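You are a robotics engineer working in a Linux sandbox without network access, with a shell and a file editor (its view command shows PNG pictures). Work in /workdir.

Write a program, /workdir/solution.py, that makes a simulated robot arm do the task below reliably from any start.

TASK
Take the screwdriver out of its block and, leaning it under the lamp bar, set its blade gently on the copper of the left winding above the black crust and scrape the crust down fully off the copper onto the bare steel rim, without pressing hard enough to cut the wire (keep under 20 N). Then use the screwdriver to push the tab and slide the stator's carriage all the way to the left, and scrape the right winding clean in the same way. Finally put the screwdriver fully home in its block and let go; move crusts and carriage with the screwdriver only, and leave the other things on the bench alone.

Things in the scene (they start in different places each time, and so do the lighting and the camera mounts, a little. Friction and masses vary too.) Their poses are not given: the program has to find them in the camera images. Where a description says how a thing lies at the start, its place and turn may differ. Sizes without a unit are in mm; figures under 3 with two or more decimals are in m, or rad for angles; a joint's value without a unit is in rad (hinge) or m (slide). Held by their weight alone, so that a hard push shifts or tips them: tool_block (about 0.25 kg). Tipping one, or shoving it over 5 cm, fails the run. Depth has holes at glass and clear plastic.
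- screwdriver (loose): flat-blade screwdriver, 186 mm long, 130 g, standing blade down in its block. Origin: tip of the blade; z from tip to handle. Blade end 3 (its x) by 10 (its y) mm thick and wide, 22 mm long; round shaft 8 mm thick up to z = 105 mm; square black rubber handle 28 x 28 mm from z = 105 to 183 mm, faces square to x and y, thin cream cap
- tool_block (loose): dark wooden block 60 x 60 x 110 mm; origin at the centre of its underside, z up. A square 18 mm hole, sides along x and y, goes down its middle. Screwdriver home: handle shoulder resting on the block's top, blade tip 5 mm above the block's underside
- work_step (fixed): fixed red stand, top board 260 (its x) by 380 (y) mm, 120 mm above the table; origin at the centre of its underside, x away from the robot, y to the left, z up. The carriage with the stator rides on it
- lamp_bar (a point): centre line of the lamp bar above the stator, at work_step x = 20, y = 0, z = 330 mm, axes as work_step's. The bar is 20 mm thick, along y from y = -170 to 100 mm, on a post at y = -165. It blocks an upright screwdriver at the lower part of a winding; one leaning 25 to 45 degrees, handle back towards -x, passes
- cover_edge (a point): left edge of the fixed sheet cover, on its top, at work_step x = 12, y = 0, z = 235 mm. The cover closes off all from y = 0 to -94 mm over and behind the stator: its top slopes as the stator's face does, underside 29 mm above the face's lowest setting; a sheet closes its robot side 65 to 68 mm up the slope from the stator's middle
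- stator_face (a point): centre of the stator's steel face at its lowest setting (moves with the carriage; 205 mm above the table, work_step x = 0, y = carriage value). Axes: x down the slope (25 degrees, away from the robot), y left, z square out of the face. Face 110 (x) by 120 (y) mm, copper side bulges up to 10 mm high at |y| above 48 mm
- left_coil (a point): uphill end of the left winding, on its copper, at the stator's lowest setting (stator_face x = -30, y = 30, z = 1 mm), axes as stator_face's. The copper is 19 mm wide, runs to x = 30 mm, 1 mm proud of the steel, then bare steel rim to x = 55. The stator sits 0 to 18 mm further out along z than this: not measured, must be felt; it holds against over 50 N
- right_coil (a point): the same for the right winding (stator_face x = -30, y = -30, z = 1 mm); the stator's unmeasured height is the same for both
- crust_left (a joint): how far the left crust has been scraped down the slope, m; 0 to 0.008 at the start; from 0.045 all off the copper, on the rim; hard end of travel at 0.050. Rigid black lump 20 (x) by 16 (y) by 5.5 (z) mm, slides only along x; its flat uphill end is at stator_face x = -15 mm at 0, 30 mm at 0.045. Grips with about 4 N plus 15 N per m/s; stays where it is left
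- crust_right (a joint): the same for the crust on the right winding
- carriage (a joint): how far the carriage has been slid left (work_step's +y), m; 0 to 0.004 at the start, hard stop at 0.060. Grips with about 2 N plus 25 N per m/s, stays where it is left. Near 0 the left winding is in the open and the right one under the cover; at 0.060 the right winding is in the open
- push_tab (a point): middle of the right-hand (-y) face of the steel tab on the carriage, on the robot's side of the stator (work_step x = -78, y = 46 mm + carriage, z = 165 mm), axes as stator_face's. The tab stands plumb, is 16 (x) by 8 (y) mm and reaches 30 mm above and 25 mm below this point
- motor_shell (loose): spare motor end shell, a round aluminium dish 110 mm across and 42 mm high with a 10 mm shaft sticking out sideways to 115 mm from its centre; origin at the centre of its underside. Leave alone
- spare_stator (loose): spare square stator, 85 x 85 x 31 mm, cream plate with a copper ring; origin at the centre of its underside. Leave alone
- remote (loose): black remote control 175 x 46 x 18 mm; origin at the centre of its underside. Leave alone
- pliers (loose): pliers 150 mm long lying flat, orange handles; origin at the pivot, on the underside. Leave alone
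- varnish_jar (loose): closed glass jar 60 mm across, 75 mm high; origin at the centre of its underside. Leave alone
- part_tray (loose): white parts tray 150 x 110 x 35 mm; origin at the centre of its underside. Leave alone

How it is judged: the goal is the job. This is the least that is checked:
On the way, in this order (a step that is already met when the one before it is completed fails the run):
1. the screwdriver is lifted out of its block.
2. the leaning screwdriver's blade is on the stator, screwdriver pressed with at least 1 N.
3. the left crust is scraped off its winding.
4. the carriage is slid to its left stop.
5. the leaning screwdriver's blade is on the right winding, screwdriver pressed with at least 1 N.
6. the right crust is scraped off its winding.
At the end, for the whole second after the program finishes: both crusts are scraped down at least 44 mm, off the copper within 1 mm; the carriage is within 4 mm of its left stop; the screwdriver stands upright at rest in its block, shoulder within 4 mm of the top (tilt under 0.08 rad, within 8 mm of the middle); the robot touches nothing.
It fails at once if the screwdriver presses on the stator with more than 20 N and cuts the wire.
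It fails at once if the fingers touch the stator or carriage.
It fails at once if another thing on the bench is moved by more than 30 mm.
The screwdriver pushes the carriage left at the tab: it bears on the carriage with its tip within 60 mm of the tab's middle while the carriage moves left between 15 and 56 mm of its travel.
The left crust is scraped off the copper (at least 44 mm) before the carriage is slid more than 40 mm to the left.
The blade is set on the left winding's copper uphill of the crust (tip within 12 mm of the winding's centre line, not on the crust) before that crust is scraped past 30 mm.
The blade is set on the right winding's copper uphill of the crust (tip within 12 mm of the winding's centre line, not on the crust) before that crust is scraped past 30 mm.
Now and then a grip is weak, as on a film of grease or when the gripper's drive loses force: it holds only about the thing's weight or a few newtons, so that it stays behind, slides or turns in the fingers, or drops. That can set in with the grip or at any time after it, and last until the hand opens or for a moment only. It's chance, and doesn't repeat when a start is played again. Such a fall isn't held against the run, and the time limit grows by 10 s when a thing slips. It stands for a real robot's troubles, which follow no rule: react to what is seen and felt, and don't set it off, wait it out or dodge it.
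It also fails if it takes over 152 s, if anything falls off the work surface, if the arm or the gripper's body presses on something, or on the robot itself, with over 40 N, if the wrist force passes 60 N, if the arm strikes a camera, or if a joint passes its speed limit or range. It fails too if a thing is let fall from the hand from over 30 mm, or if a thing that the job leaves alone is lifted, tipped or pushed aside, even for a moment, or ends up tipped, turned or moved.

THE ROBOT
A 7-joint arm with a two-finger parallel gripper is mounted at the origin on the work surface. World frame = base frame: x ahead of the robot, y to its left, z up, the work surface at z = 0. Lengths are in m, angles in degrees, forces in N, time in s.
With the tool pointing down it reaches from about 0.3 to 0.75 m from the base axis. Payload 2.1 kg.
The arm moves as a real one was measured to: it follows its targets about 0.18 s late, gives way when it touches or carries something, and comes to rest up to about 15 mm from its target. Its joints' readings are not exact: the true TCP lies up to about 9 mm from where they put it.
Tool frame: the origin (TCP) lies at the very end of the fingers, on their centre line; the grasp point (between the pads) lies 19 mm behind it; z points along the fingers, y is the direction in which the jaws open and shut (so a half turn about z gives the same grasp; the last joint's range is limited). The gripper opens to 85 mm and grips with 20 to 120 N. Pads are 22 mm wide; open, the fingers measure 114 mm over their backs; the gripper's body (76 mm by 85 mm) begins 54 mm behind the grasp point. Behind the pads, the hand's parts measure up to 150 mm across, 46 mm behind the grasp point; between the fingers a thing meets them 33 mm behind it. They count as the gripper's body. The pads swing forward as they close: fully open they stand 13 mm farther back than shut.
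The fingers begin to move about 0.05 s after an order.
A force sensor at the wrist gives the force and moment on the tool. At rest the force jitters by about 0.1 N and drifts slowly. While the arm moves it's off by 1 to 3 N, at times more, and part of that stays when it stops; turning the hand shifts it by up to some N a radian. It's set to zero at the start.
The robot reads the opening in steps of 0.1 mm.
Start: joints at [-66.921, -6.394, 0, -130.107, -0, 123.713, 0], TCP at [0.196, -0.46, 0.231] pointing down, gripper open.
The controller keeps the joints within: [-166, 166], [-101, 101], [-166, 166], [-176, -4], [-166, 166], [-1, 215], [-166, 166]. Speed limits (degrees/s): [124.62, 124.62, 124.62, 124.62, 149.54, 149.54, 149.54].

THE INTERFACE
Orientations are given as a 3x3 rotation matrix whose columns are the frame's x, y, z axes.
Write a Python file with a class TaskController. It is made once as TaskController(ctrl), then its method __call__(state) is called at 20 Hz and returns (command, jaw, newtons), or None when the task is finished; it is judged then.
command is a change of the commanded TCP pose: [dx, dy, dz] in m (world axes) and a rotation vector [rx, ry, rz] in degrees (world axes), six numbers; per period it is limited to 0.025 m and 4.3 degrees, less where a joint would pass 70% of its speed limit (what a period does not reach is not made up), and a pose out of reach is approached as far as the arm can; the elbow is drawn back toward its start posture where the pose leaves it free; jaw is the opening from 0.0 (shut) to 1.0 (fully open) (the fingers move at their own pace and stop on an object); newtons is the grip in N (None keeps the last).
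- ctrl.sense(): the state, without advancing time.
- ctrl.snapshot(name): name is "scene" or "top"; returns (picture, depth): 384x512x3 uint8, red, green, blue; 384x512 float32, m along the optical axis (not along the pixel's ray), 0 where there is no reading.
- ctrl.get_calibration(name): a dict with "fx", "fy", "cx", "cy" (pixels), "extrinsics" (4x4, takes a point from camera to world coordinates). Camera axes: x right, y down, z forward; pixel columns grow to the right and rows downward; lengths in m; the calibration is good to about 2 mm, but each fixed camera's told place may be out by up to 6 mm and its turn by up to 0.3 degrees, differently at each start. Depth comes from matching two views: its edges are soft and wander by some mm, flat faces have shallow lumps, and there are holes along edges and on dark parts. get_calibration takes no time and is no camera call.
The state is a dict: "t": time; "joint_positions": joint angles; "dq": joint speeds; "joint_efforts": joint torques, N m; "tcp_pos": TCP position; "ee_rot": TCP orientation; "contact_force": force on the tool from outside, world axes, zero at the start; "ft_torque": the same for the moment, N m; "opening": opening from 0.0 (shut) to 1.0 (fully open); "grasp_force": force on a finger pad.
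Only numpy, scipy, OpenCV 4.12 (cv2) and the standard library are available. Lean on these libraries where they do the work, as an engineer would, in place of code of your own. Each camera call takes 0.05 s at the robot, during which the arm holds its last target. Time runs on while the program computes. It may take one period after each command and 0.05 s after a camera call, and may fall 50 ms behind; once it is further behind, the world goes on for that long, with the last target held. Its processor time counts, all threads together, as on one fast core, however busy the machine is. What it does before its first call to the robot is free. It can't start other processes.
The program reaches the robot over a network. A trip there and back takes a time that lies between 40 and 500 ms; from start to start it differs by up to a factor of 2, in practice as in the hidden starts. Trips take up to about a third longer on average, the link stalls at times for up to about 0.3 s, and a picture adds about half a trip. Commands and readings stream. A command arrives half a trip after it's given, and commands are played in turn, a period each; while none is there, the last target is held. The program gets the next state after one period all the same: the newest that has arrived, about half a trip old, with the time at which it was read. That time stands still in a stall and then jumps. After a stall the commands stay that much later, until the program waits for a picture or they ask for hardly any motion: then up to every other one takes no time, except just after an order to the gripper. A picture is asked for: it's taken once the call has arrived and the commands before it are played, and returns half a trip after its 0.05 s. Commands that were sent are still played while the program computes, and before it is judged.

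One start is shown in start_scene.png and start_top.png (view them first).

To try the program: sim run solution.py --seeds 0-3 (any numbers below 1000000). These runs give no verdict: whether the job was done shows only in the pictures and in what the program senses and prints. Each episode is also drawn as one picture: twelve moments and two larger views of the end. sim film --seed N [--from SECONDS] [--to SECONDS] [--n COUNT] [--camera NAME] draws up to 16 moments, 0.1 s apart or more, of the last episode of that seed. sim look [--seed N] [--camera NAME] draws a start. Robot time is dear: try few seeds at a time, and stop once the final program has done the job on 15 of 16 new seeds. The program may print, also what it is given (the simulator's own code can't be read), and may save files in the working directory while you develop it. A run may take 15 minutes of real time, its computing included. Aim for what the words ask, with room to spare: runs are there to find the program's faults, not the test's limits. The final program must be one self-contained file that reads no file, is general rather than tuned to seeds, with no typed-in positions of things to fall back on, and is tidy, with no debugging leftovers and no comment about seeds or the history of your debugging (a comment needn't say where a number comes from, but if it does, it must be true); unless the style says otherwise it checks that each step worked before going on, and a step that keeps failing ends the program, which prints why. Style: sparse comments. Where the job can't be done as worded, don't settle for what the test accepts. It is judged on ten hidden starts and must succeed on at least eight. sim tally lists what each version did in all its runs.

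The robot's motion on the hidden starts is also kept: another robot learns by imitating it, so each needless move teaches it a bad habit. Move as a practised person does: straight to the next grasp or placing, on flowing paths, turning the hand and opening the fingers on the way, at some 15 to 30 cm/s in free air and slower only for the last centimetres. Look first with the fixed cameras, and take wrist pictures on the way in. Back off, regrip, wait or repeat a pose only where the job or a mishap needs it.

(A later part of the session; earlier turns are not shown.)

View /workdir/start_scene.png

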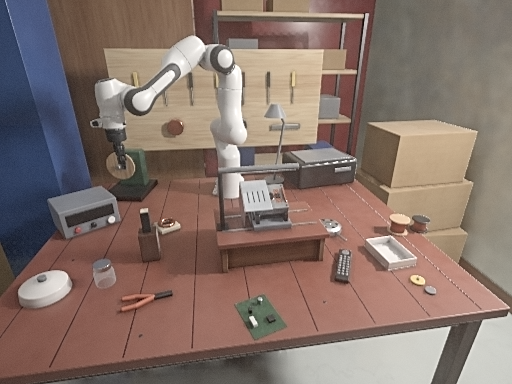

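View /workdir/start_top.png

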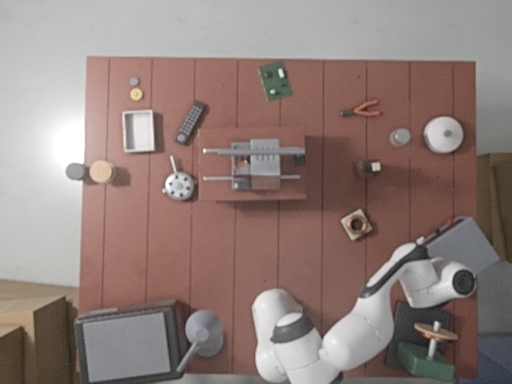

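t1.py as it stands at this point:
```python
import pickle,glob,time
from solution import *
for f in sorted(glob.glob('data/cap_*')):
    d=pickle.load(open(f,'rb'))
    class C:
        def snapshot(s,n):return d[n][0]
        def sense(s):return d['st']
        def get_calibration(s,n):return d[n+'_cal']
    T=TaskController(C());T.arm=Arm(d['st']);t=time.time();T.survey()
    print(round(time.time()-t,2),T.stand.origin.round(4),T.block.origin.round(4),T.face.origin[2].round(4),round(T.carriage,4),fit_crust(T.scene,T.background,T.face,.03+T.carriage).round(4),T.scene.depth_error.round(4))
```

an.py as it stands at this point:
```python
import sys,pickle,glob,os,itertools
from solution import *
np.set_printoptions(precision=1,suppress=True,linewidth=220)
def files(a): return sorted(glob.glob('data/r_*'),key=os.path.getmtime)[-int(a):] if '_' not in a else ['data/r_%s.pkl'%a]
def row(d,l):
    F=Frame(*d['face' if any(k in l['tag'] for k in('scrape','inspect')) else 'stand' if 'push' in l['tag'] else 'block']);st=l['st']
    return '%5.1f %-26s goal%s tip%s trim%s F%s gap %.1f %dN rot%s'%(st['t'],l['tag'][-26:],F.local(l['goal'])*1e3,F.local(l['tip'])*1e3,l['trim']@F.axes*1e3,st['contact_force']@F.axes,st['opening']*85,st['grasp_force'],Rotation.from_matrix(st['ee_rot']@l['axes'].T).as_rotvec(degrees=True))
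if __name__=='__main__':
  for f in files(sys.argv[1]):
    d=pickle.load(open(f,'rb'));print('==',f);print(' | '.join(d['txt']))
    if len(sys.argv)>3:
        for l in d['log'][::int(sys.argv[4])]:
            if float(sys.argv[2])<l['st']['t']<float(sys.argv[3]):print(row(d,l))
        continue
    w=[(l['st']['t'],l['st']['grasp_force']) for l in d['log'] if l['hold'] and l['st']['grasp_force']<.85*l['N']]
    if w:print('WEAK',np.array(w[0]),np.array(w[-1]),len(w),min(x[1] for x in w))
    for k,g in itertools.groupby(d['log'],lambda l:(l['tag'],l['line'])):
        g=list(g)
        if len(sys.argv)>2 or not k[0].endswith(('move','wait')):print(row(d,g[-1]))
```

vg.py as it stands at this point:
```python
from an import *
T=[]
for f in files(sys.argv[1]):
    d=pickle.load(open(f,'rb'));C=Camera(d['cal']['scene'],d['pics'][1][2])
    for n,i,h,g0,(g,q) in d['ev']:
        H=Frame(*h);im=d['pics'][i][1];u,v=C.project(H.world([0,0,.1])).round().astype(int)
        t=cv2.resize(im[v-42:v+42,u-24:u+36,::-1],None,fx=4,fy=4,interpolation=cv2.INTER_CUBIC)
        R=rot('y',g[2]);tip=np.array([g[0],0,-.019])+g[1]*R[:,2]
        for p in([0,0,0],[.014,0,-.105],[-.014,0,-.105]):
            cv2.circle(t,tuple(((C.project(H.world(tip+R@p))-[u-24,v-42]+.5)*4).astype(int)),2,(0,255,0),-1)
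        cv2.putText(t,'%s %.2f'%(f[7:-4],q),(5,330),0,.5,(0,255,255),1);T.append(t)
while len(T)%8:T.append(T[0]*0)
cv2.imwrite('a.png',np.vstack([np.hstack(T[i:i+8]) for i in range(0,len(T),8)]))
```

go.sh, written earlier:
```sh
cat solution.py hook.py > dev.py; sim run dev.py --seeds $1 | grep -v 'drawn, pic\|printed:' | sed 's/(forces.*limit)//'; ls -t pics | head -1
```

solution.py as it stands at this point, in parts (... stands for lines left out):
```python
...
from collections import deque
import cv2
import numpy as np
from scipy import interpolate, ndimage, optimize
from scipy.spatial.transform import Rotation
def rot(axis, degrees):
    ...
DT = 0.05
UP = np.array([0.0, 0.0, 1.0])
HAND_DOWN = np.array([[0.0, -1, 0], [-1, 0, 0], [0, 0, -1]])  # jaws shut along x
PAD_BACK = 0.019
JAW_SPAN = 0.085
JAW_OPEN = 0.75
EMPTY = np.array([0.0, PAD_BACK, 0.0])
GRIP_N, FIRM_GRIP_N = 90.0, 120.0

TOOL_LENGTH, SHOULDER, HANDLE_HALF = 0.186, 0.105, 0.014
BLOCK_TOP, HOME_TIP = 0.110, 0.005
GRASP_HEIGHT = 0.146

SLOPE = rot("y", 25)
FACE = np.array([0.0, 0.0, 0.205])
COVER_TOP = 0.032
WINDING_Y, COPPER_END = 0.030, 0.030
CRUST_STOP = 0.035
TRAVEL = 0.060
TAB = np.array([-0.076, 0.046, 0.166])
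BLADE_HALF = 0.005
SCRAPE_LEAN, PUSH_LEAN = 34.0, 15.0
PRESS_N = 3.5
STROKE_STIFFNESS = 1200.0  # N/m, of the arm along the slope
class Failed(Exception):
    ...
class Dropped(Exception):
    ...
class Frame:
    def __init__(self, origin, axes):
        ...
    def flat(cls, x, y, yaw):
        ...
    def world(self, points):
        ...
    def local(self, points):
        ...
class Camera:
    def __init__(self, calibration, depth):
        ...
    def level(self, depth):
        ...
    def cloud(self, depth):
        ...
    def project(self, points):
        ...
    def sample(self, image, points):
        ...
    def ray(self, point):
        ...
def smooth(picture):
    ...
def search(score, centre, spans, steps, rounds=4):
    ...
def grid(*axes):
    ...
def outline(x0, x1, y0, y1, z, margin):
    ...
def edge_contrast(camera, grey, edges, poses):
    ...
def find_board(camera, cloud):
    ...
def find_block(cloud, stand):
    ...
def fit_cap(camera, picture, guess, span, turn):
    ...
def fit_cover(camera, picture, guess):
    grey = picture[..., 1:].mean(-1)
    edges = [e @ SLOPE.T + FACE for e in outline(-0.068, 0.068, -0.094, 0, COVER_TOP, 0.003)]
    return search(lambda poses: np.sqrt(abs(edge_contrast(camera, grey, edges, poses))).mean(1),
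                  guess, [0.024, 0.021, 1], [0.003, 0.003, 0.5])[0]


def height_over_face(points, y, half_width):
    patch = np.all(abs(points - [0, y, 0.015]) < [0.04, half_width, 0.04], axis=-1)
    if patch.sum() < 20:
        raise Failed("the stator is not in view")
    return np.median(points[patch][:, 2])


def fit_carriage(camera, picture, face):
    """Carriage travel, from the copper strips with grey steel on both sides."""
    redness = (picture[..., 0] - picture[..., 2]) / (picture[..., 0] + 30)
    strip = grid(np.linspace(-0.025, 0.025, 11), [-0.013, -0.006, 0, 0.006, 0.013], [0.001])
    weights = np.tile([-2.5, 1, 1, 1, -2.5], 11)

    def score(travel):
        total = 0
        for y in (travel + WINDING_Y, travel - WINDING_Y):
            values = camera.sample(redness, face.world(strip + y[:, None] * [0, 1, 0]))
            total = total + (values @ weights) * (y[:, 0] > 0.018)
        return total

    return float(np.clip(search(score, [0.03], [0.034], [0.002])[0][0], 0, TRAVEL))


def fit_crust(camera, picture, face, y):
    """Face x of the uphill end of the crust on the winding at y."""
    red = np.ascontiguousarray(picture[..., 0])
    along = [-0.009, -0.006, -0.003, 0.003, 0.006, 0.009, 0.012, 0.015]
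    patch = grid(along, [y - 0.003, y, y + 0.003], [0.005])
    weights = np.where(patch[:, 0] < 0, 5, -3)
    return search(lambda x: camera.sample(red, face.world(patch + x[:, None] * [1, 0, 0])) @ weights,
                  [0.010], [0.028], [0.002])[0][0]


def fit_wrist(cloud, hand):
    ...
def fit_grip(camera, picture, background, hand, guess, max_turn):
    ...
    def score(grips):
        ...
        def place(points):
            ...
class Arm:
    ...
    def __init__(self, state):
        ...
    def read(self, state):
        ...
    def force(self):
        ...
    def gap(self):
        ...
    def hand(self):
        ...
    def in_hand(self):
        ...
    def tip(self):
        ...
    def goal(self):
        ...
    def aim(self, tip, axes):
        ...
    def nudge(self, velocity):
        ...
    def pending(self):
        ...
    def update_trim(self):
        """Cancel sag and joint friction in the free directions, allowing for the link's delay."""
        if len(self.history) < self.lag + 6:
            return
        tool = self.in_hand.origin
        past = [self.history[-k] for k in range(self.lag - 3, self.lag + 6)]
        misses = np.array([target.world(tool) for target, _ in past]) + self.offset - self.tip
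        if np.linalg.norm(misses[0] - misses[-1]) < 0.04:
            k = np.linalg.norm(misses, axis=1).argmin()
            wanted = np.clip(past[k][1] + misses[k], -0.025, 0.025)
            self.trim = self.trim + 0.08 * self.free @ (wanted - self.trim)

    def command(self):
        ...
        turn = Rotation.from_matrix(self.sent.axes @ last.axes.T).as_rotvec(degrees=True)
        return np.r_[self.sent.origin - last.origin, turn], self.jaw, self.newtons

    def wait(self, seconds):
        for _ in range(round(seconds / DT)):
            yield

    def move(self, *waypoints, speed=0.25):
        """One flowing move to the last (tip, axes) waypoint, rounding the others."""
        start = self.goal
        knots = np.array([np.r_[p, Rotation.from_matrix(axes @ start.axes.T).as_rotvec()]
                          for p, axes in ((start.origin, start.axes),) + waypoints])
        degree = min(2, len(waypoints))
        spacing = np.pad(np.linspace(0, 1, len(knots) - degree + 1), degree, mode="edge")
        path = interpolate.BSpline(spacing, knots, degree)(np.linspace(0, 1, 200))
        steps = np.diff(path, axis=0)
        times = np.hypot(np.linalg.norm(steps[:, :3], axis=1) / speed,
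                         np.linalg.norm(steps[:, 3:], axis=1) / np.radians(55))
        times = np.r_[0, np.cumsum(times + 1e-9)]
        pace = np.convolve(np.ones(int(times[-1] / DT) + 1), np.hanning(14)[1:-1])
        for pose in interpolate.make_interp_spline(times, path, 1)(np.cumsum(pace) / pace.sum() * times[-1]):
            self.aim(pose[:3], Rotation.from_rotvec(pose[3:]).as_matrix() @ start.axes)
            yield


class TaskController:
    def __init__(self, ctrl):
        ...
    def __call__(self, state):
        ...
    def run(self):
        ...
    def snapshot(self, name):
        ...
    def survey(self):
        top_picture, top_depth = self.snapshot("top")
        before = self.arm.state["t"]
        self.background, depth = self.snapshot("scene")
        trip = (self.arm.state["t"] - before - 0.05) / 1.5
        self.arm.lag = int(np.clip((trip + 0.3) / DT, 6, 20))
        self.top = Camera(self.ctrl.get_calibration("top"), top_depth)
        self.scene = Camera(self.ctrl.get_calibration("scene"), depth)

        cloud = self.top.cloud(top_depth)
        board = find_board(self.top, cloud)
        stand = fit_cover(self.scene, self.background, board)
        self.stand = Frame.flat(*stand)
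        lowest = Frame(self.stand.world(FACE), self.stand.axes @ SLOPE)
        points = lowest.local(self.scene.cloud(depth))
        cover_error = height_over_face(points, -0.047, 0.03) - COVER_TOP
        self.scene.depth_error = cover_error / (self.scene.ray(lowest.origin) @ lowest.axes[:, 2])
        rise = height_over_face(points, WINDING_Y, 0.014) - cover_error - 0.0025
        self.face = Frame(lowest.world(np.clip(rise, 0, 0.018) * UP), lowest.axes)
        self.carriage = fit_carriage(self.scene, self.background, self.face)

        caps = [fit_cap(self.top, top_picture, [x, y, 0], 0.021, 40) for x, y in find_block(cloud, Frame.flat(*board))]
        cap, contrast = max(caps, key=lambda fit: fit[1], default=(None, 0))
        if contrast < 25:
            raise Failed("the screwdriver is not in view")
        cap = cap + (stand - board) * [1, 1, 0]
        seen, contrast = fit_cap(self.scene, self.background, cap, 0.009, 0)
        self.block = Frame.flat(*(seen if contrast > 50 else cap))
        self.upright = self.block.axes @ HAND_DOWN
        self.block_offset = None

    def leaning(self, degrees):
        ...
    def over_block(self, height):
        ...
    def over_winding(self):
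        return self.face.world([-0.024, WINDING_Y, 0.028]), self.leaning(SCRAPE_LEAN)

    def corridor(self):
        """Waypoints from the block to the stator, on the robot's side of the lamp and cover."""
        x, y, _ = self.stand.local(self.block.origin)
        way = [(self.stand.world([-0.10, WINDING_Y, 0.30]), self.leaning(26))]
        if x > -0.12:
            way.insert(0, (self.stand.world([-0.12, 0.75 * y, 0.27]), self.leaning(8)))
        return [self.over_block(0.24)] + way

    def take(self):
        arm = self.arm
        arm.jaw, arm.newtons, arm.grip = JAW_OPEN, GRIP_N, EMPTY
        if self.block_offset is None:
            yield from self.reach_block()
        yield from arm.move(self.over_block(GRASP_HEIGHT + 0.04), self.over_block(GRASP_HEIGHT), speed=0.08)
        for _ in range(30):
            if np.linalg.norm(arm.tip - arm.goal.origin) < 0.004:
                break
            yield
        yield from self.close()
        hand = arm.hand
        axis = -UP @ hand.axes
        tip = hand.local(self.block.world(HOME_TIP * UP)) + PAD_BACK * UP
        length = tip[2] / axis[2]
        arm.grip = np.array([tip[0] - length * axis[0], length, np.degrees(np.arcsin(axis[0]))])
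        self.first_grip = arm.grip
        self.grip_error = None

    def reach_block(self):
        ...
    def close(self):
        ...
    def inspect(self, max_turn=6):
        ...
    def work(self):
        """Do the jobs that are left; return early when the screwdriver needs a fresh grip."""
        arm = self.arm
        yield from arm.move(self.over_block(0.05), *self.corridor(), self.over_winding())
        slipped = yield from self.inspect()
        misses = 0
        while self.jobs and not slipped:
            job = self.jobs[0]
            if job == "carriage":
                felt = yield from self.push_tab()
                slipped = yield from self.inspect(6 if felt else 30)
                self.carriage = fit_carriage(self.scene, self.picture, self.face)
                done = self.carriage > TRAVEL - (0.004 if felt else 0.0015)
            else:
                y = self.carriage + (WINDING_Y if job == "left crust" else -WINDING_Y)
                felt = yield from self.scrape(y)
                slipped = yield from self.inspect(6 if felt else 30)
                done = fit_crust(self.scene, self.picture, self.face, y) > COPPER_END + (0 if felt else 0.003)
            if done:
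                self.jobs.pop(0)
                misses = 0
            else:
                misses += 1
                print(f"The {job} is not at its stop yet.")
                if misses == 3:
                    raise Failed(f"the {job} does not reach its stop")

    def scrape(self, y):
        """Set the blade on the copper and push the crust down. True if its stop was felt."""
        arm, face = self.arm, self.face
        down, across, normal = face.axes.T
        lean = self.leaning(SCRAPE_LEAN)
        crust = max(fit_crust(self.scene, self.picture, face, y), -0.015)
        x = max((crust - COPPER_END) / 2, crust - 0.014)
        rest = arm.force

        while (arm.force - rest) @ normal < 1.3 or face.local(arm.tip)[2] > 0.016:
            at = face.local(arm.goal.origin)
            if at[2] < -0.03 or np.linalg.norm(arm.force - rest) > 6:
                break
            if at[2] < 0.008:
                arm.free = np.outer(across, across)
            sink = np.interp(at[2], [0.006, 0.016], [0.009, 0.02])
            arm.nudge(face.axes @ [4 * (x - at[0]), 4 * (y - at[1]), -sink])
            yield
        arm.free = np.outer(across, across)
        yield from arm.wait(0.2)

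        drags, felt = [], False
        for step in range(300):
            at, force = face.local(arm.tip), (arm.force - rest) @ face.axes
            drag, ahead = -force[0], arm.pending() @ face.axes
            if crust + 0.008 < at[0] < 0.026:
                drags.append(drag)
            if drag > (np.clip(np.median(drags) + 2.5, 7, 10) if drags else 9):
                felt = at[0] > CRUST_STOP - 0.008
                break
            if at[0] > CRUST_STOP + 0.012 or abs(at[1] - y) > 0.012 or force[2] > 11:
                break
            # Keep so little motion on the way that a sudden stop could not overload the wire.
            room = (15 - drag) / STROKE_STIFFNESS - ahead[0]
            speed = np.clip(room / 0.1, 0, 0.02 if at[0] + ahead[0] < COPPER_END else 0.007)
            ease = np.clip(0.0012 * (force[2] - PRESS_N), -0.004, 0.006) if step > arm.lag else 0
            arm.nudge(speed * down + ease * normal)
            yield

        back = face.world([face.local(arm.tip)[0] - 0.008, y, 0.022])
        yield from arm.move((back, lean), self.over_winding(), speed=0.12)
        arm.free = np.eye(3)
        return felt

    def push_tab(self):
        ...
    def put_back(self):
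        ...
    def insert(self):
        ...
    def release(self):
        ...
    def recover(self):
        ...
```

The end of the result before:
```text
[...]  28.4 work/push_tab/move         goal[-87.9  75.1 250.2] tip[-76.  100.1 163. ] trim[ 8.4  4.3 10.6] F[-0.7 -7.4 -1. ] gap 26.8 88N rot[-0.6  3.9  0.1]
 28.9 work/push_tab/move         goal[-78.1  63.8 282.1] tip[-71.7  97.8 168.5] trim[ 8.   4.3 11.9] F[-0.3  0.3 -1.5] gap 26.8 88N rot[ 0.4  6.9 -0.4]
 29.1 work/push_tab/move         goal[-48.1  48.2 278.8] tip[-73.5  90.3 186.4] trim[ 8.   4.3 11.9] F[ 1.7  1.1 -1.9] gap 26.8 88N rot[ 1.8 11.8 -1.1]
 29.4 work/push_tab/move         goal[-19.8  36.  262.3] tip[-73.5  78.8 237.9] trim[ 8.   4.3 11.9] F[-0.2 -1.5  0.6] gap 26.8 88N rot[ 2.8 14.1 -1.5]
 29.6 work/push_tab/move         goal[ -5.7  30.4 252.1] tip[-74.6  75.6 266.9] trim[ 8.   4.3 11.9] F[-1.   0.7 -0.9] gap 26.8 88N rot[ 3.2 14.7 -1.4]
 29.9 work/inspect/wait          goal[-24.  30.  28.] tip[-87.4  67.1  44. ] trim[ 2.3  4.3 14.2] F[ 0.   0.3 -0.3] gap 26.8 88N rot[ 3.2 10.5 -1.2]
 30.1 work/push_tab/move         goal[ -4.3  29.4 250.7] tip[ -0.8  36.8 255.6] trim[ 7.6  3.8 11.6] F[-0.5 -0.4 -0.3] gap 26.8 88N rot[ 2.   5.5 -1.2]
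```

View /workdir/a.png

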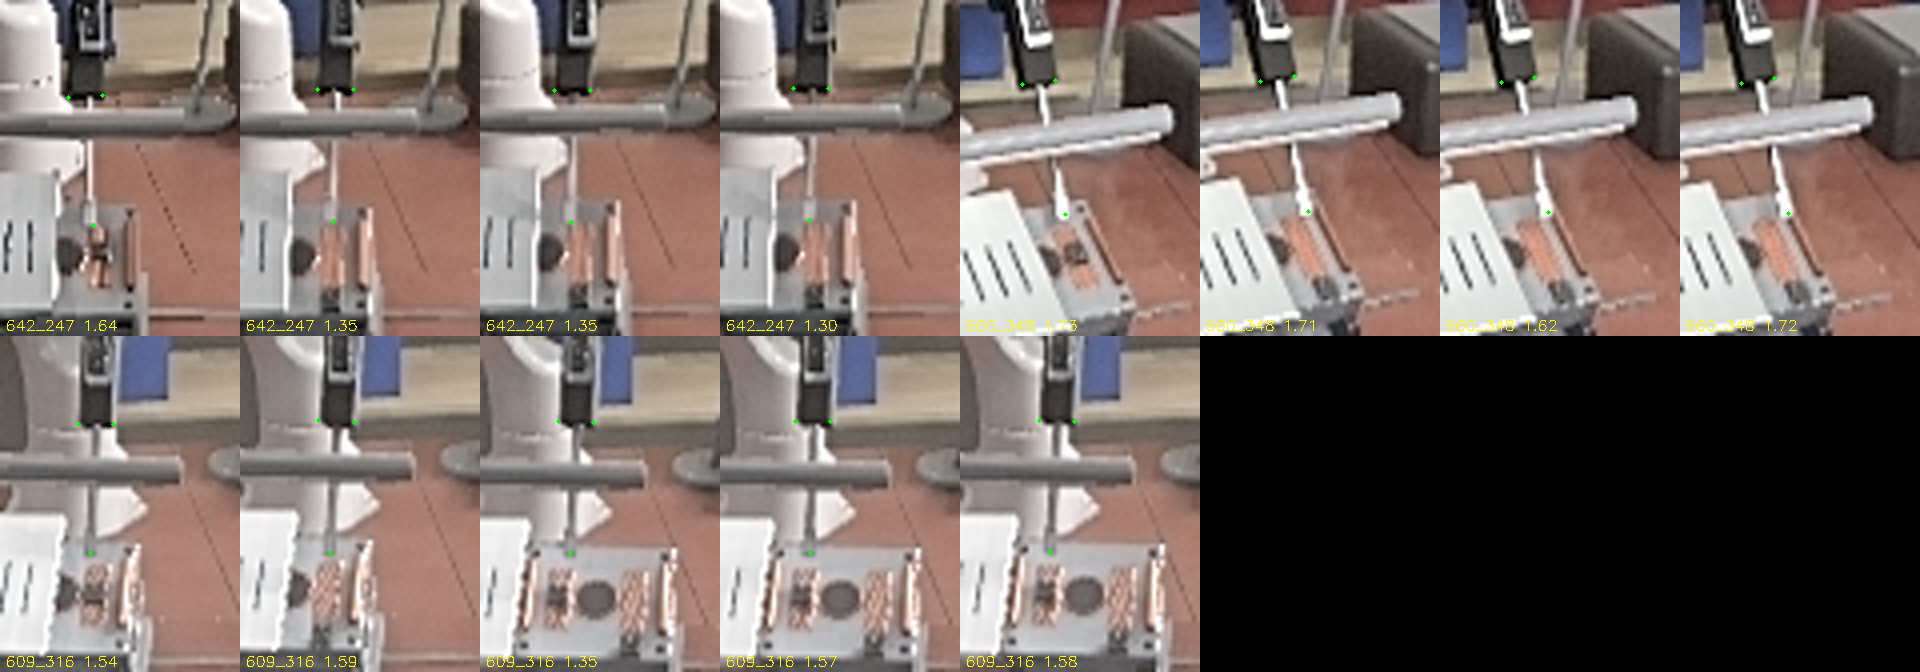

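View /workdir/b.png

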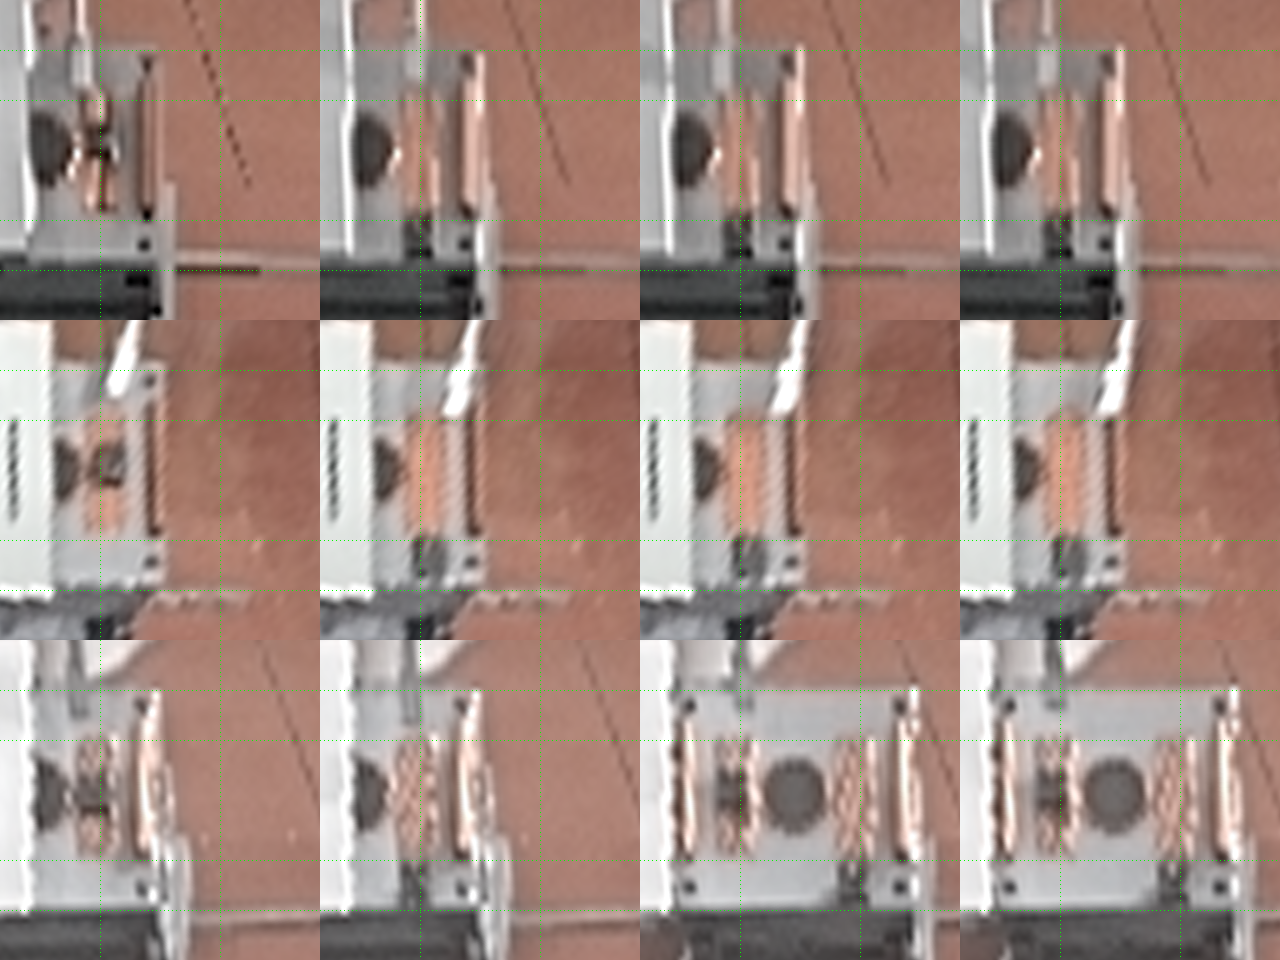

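```bash
cd /workdir; cat > ed.py <<'E'
def edit(*pairs):
    s=open('solution.py').read()
    for p in pairs:
        if len(p)==2:
            assert s.count(p[0])==1,(s.count(p[0]),p[0]);s=s.replace(*p)
        else:
            i=s.index(p[0]);j=s.index(p[1],i) if p[1] else len(s);s=s[:i]+p[2]+s[j:]
    open('solution.py','w').write(s)
E
python3 - <<'E'
from ed import edit
edit(("def fit_carriage","def fit_crust",'''def fit_stator(camera, picture, face):
    """The stator's (x, y) in the face frame: roughly from its steel, finely from the left winding."""
    redness = (picture[..., 0] - picture[..., 2]) / (picture[..., 0] + 30)
    row = grid([-0.045, -0.04, 0.0, 0.02], np.arange(0.045, 0.135, 0.003), [0.001])
    red = camera.sample(redness, face.world(row[None]))[0]
    rough, _ = search(lambda travel: (row[:, 1] > travel + 0.060) @ (red - np.percentile(red, 90) / 2),
                      [0.03], [0.03], [0.003], rounds=1)
    edges = outline(-COPPER_END, COPPER_END, WINDING_Y - 0.0095, WINDING_Y + 0.0095, 0.001, 0.004)

    def score(shifts):
        shifts = np.pad(shifts, [(0, 0), (0, 1)])[:, None]
        inner, outer = (camera.sample(redness, face.world(e + shifts)) for e in edges)
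        return (inner - outer).mean(1)

    return search(score, [0, rough[0]], [0.008, 0.010], [0.002, 0.002])[0]


'''),
("outline(-0.068, 0.068, -0.094, 0, COVER_TOP","outline(-0.066, 0.070, -0.094, 0.001, COVER_TOP"),
("        rise = height","\n        caps =",'''        rise = height_over_face(points, WINDING_Y, 0.014) - cover_error - 0.001
        face = Frame(lowest.world(np.clip(rise, 0, 0.018) * UP), lowest.axes)
        shift, self.carriage = fit_stator(self.scene, self.background, face)
        self.face = Frame(face.world([shift, 0, 0]), face.axes)
'''),
("self.carriage = fit_carriage(self.scene, self.picture, self.face)","_, self.carriage = fit_stator(self.scene, self.picture, self.face)"),
("(0.004 if felt else 0.0015)","(0.005 if felt else 0.001)"),
("(0 if felt else 0.003)","(-0.001 if felt else 0.002)"),
("np.outer(across, across)\n        yield from arm.wait(0.2)","np.outer(across, across)\n        yield from arm.wait(0.2)\n\n        # So little motion is on its way that even a sudden stop cannot overload the wire.\n        pace = min(0.018, 10 / STROKE_STIFFNESS / (arm.lag * DT))"),
("(arm.lag * DT))\n\n","(arm.lag * DT))\n"),
("            # Keep so little","            ease =","            speed = np.interp(at[0] + ahead[0], [0.028, 0.034], [pace, pace / 2])\n"),
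("self.lag + 6:","self.lag + 8:"),("range(self.lag - 3, self.lag + 6)","range(self.lag - 3, self.lag + 8)"),
("misses[-1]) < 0.04","misses[-1]) < 0.03"),
("[-0.024, WINDING_Y, 0.028]","[-0.024, WINDING_Y, 0.032]"),
("        way = [(self.stand.world([-0.10,","        if x >",'''        way = [(self.stand.world([-0.13, WINDING_Y, 0.30]), self.leaning(22)),
               (self.stand.world([-0.05, WINDING_Y + 0.005, 0.29]), self.leaning(30))]
'''),
("    def move(self","        steps = np",'''    def move(self, *waypoints, speed=0.25):
        """One flowing move to the last (tip, axes) waypoint, rounding the others.

        speed is one value, or one for the start and each waypoint.
        """
        start = self.goal
        knots = np.array([np.r_[p, Rotation.from_matrix(axes @ start.axes.T).as_rotvec(), 0]
                          for p, axes in ((start.origin, start.axes),) + waypoints])
        knots[:, 6] = speed
        degree = min(2, len(waypoints))
        spacing = np.pad(np.linspace(0, 1, len(knots) - degree + 1), degree, mode="edge")
        curve = interpolate.BSpline(spacing, knots, degree)(np.linspace(0, 1, 200))
        path, speed = curve[:, :6], curve[1:, 6]
'''),
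("        yield from arm.move(self.over_block(0.05), *self.corridor(), self.over_winding())",
'''        way = [self.over_block(0.05), *self.corridor(), self.over_winding()]
        yield from arm.move(*way, speed=[0.08, 0.1, 0.2] + [0.28] * (len(way) - 2))'''),
("        self.grip_error = None\n","        self.grip_error = None\n        arm.trim = arm.trim + TOOL_SAG\n"),
("GRASP_HEIGHT = 0.146\n","GRASP_HEIGHT = 0.146\nTOOL_SAG = np.array([0.002, 0.0, 0.005])\n"),
)
E
python3 t1.py 2>&1; python3 - <<'E'
from an import *
for f in files('3'):
    d=pickle.load(open(f,'rb'))
    class C:
        def snapshot(s,n):return d['pics'][n=='scene'][1:3]
        def sense(s):return d['pics'][0][3]
        def get_calibration(s,n):return d['cal'][n]
    T=TaskController(C());T.arm=Arm(d['pics'][0][3]);T.survey()
    print(f,Frame(*d['face']).local(T.face.origin)*1e3,(T.stand.local(T.face.origin)-FACE)@SLOPE*1e3)
    for e in d['ev']:
        p=smooth(d['pics'][e[1]][1]);s=fit_stator(T.scene,p,T.face);print(s*1e3,fit_crust(T.scene,p,T.face,s[1]+.03)*1e3)
E
sh go.sh 2-5 && python3 an.py 4 && python3 vg.py 4
```

```text
0.12 [ 0.6061 -0.0553  0.    ] [ 0.4241 -0.3163  0.    ] 0.2172 -0.0028 -0.0083 0.0042
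0.11 [ 0.6377 -0.0133  0.    ] [ 0.4331 -0.2468  0.    ] 0.2063 -0.0005 -0.0148 0.0038
0.11 [0.657  0.0312 0.    ] [ 0.5443 -0.3483  0.    ] 0.2218 0.0012 -0.0123 0.0042
0.1 [0.5888 0.0593 0.    ] [ 0.4022 -0.2838  0.    ] 0.2166 0.0005 -0.0115 0.0033
0.11 [ 0.5293 -0.0083  0.    ] [ 0.4031 -0.3031  0.    ] 0.2098 0.0005 -0.0105 0.003
0.11 [ 0.667  -0.0429  0.    ] [0.3508 0.391  0.    ] 0.2048 0.0002 -0.0113 0.0006
data/r_642_247.pkl [-2.5 -1.   0.4] [ 0.5 -0.   1.8]
[ 0.2 -0.8] -14.500000000000004
[ 1.8 -0.2] 31.249999999999957
[ 1.8 -0.2] 31.249999999999957
[ 1.8 -0.2] 31.249999999999957
data/r_660_348.pkl [-4.1  0.3 -0.1] [-1. -0. 18.]
[-0.2  1.5] -12.250000000000005
[2.3 2. ] 33.49999999999995
[2. 2.] 33.49999999999995
[0.5 1.7] 33.49999999999995
data/r_609_316.pkl [-1.4 -1.1 -0. ] [ 1.5  0.  13.4]
[-0.2 -2.3] -8.500000000000009
[ 0.5 -2. ] 33.49999999999995
[ 1.5 56.7] 32.49999999999996
[ 1.5 56.7] 32.49999999999996
[ 1.5 56.7] 32.49999999999996
seed 2: stopped at 0.00 s: the program stopped with an error, or used up its computing time (0.0 s)
  peaks : {'wrist_N': 0.0, 'joint_speed': 0.0}
    Traceback (most recent call last):
      File "/workdir/dev.py", line 694, in <module>
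        for _n in('fit_grip','fit_cap','fit_crust','fit_carriage','fit_wrist'):_wrap(_n)
                                                                               ~~~~~^^^^
      File "/workdir/dev.py", line 684, in _wrap
        f=globals()[n]
          ~~~~~~~~~^^^
    KeyError: 'fit_carriage'
seed 3: stopped at 0.00 s: the program stopped with an error, or used up its computing time (0.0 s)
  peaks : {'wrist_N': 0.0, 'joint_speed': 0.0}
    Traceback (most recent call last):
      File "/workdir/dev.py", line 694, in <module>
        for _n in('fit_grip','fit_cap','fit_crust','fit_carriage','fit_wrist'):_wrap(_n)
                                                                               ~~~~~^^^^
      File "/workdir/dev.py", line 684, in _wrap
        f=globals()[n]
          ~~~~~~~~~^^^
    KeyError: 'fit_carriage'
seed 4: stopped at 0.00 s: the program stopped with an error, or used up its computing time (0.0 s)
  peaks : {'wrist_N': 0.0, 'joint_speed': 0.0}
    Traceback (most recent call last):
      File "/workdir/dev.py", line 694, in <module>
        for _n in('fit_grip','fit_cap','fit_crust','fit_carriage','fit_wrist'):_wrap(_n)
                                                                               ~~~~~^^^^
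      File "/workdir/dev.py", line 684, in _wrap
        f=globals()[n]
          ~~~~~~~~~^^^
    KeyError: 'fit_carriage'
seed 5: stopped at 0.00 s: the program stopped with an error, or used up its computing time (0.0 s)
  peaks : {'wrist_N': 0.0, 'joint_speed': 0.0}
    Traceback (most recent call last):
      File "/workdir/dev.py", line 694, in <module>
        for _n in('fit_grip','fit_cap','fit_crust','fit_carriage','fit_wrist'):_wrap(_n)
                                                                               ~~~~~^^^^
      File "/workdir/dev.py", line 684, in _wrap
        f=globals()[n]
          ~~~~~~~~~^^^
    KeyError: 'fit_carriage'
4 run
film_11_2.png
== data/r_642_247.pkl
1.1 carriage 0.0 | 1.1 cap [ 430.4 -248.7  -21.2] q=90 | 1.1 cap [ 433.4 -247.2  -21.2] q=76 | 4.2 wrist [ 5.7  0.8 -0. ] | 11.4 wrist [-2.6  0.2 -1.7] | 11.4 grip [  9.2 162.5  -1.8] q=1.64 | 11.4 crust -17.2 | 22.8 grip [  5.  158.5  -0.3] q=1.35 | 22.8 crust 28.0 | 22.8 crust 28.0 | 31.6 grip [  6.9 160.   -0.6] q=1.35 | 31.6 crust 28.0 | 31.6 crust 28.0 | 39.8 grip [  6.2 159.5  -0.3] q=1.30 | 39.8 crust 28.5
  6.2 take                       goal[  0.   0. 146.] tip[  1.2   1.2 149.7] trim[ 0.3 -1.8  0. ] F[-0.  -0.2 -0.1] gap 63.7 0N rot[1.  0.  0.6]
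  7.3 take/close                 goal[  0.   0. 146.] tip[  2.2   0.5 149. ] trim[-1.2 -2.5 -2.7] F[-1.3  0.2  3. ] gap 26.8 87N rot[ 0.9 -0.2  0.5]
 14.0 work/scrape                goal[-22.5  30.   -5.8] tip[-22.4  29.9   2.4] trim[1.2 1.7 3.6] F[ 0.5 -0.2 -0.1] gap 26.6 88N rot[-0.3  1.   0.4]
 20.4 work/scrape                goal[48.4 30.  -1.7] tip[31.6 29.9  1.6] trim[1.2 2.  3.6] F[-6.8 -0.3  2.4] gap 26.8 88N rot[-0.3  0.2  0.4]
 26.0 work/scrape                goal[ 14.   30.  -10.1] tip[15.2 31.5  4.5] trim[ 2.9 -2.8  7.7] F[ 0.4 -0.4  0.5] gap 26.6 88N rot[-0.   0.8  0.6]
 29.0 work/scrape                goal[43.3 30.  -9.4] tip[28.4 29.2  3.3] trim[ 2.9 -3.1  7.7] F[-8.4  0.9  3.6] gap 26.8 89N rot[-0.  -0.5  0.7]
 34.1 work/scrape                goal[14.  30.  -5.1] tip[14.3 32.7  4. ] trim[ 1.8 -1.4  5.6] F[ 0.3 -0.1  0. ] gap 26.6 88N rot[ 0.6  1.  -0.4]
 37.4 work/scrape                goal[46.9 30.  -4.5] tip[29.7 29.2  2.8] trim[ 1.8 -1.7  5.6] F[-9.1 -0.1  3.2] gap 26.8 89N rot[ 0.3 -0.3  0.3]
 39.0                            goal[ 94.  321.2 240.9] tip[106.3 319.3 239.3] trim[3.8 0.2 4.7] F[ 0.9 -0.8 -1.4] gap 26.6 88N rot[-0.4  0.4 -0.1]
== data/r_660_348.pkl
1.4 carriage 1.8 | 1.4 cap [ 535.7 -343.8   -2.5] q=92 | 1.4 cap [ 545.1 -348.7   -2.5] q=96 | 4.5 wrist [4.  1.3 0. ] | 12.9 wrist [-1.9 -1.5 -1.4] | 12.9 grip [-0.00e+00  1.53e+02  1.00e-01] q=1.73 | 12.9 crust -16.5 | 25.2 grip [ -0.8 153.   -0.4] q=1.71 | 25.2 crust 29.2 | 25.2 crust 29.2 | 33.8 grip [ -0.8 152.5  -0.4] q=1.62 | 33.8 crust 29.2 | 33.8 crust 29.2 | 42.6 grip [ -0.4 153.   -0.4] q=1.72 | 42.6 crust 29.2
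  7.3 take                       goal[  0.   0. 146.] tip[  2.3  -3.5 147.1] trim[-0.7  0.9 -0.9] F[-0.1 -0.3  0.2] gap 63.7 0N rot[-0.2  0.7  0.4]
  8.4 take/close                 goal[  0.   0. 146.] tip[  1.6  -2.  144.5] trim[-2.3  3.2 -0.1] F[-0.6  0.2  1.1] gap 26.8 88N rot[-0.4  0.8  0.3]
 15.7 work/scrape                goal[-22.5  31.7  -6.2] tip[-21.5  32.2   5.4] trim[ 1.  -1.5  4.4] F[ 0.1  0.2 -0.2] gap 26.8 88N rot[0.  0.6 0.8]
 23.0 work/scrape                goal[45.4 31.7 -0.1] tip[30.2 31.8  4.8] trim[1.  0.  4.4] F[-7.2 -0.2  2.4] gap 26.8 89N rot[-0.  -0.1  0.7]
 28.0 work/scrape                goal[15.2 31.8 -6.5] tip[15.1 30.3  5.8] trim[1.1 0.2 6.3] F[0.1 0.1 0.2] gap 26.8 88N rot[-0.5  0.7  0.4]
 31.4 work/scrape                goal[45.9 31.8 -5.5] tip[30.1 30.8  4.6] trim[1.1 2.7 6.3] F[-8.   0.2  3.3] gap 26.8 89N rot[-0.8 -0.7  0.5]
 36.6 work/scrape                goal[15.2 31.7 -7.8] tip[15.9 29.9  6. ] trim[ 1.3 -1.8  7. ] F[0.1 0.2 0.2] gap 26.8 88N rot[-0.3  0.7  0.4]
 40.3 work/scrape                goal[47.5 31.7 -6.1] tip[29.9 29.5  5. ] trim[1.3 4.4 7. ] F[-9.8 -0.3  3.6] gap 26.8 90N rot[-0.6 -0.7  0.3]
 41.9                            goal[ 88.7 413.1 255.2] tip[ 97.3 426.  254.4] trim[3.1 6.3 5.7] F[ 0.  -1.  -0.7] gap 26.8 88N rot[0.1 0.4 0.9]
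== data/r_609_316.pkl
1.1 carriage 0.0 | 1.1 cap [ 422.6 -317.4   11.2] q=93 | 1.1 cap [ 424.1 -316.3   11.2] q=88 | 3.7 wrist [ 3.1  0.4 -0. ] | 11.6 wrist [-1.5  0.3 -1. ] | 11.6 grip [  3.5 158.5   0.8] q=1.54 | 11.6 crust -10.0 | 22.1 grip [  3.9 155.    0. ] q=1.59 | 22.1 crust 32.2 | 31.0 grip [  3.1 156.    0.5] q=1.35 | 31.0 carriage 0.0 | 39.5 grip [  4.3 156.   -0.2] q=1.57 | 39.5 carriage 0.0 | 48.0 grip [  2.8 157.    0.5] q=1.58 | 48.0 carriage 0.0
  6.4 take                       goal[  0.   0. 146.] tip[  2.8  -2.2 148. ] trim[-2.6 -1.  -1.5] F[ 0.1  0.2 -0.1] gap 63.7 0N rot[ 1.  -0.   0.4]
  7.5 take/close                 goal[  0.   0. 146.] tip[  1.1  -1.5 145.4] trim[-3.9  0.6 -1.5] F[0.  0.5 1.3] gap 26.8 88N rot[0.8 0.  0.4]
 14.1 work/scrape                goal[-20.   30.   -5.2] tip[-20.1  30.1   2.7] trim[1.4 1.5 3.6] F[0.5 0.1 0.1] gap 26.8 88N rot[-0.2  1.   0.4]
 20.1 work/scrape                goal[48.4 30.  -1.9] tip[33.3 29.8  2. ] trim[1.4 3.3 3.6] F[-6.9 -0.6  2.9] gap 26.8 89N rot[-0.4  0.1  0.4]
 27.7 work/push_tab              goal[-76.  122.7 166. ] tip[-76.7  99.7 162.9] trim[9.1 4.3 7.1] F[-0.8 -5.1 -0.7] gap 26.8 88N rot[-0.4  0.9  0.4]
 36.3 work/push_tab              goal[-76.  122.1 166. ] tip[-78.6  99.2 164.2] trim[ 6.6 -0.9  5.4] F[-0.3 -4.3 -0.6] gap 26.8 88N rot[-0.5  0.6  0.7]
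 44.8 work/push_tab              goal[-76. 121. 166.] tip[-77.3  99.8 164.4] trim[ 6.5 -2.   5.6] F[-0.  -4.4 -0.6] gap 26.8 89N rot[-0.3  0.5  0.6]
 47.2                            goal[240.4 248.9 250.6] tip[242.4 249.2 252.5] trim[ 4.9 -4.3  8.8] F[ 1.6 -0.6 -2.7] gap 26.8 89N rot[ 1.4  3.5 -1. ]
```

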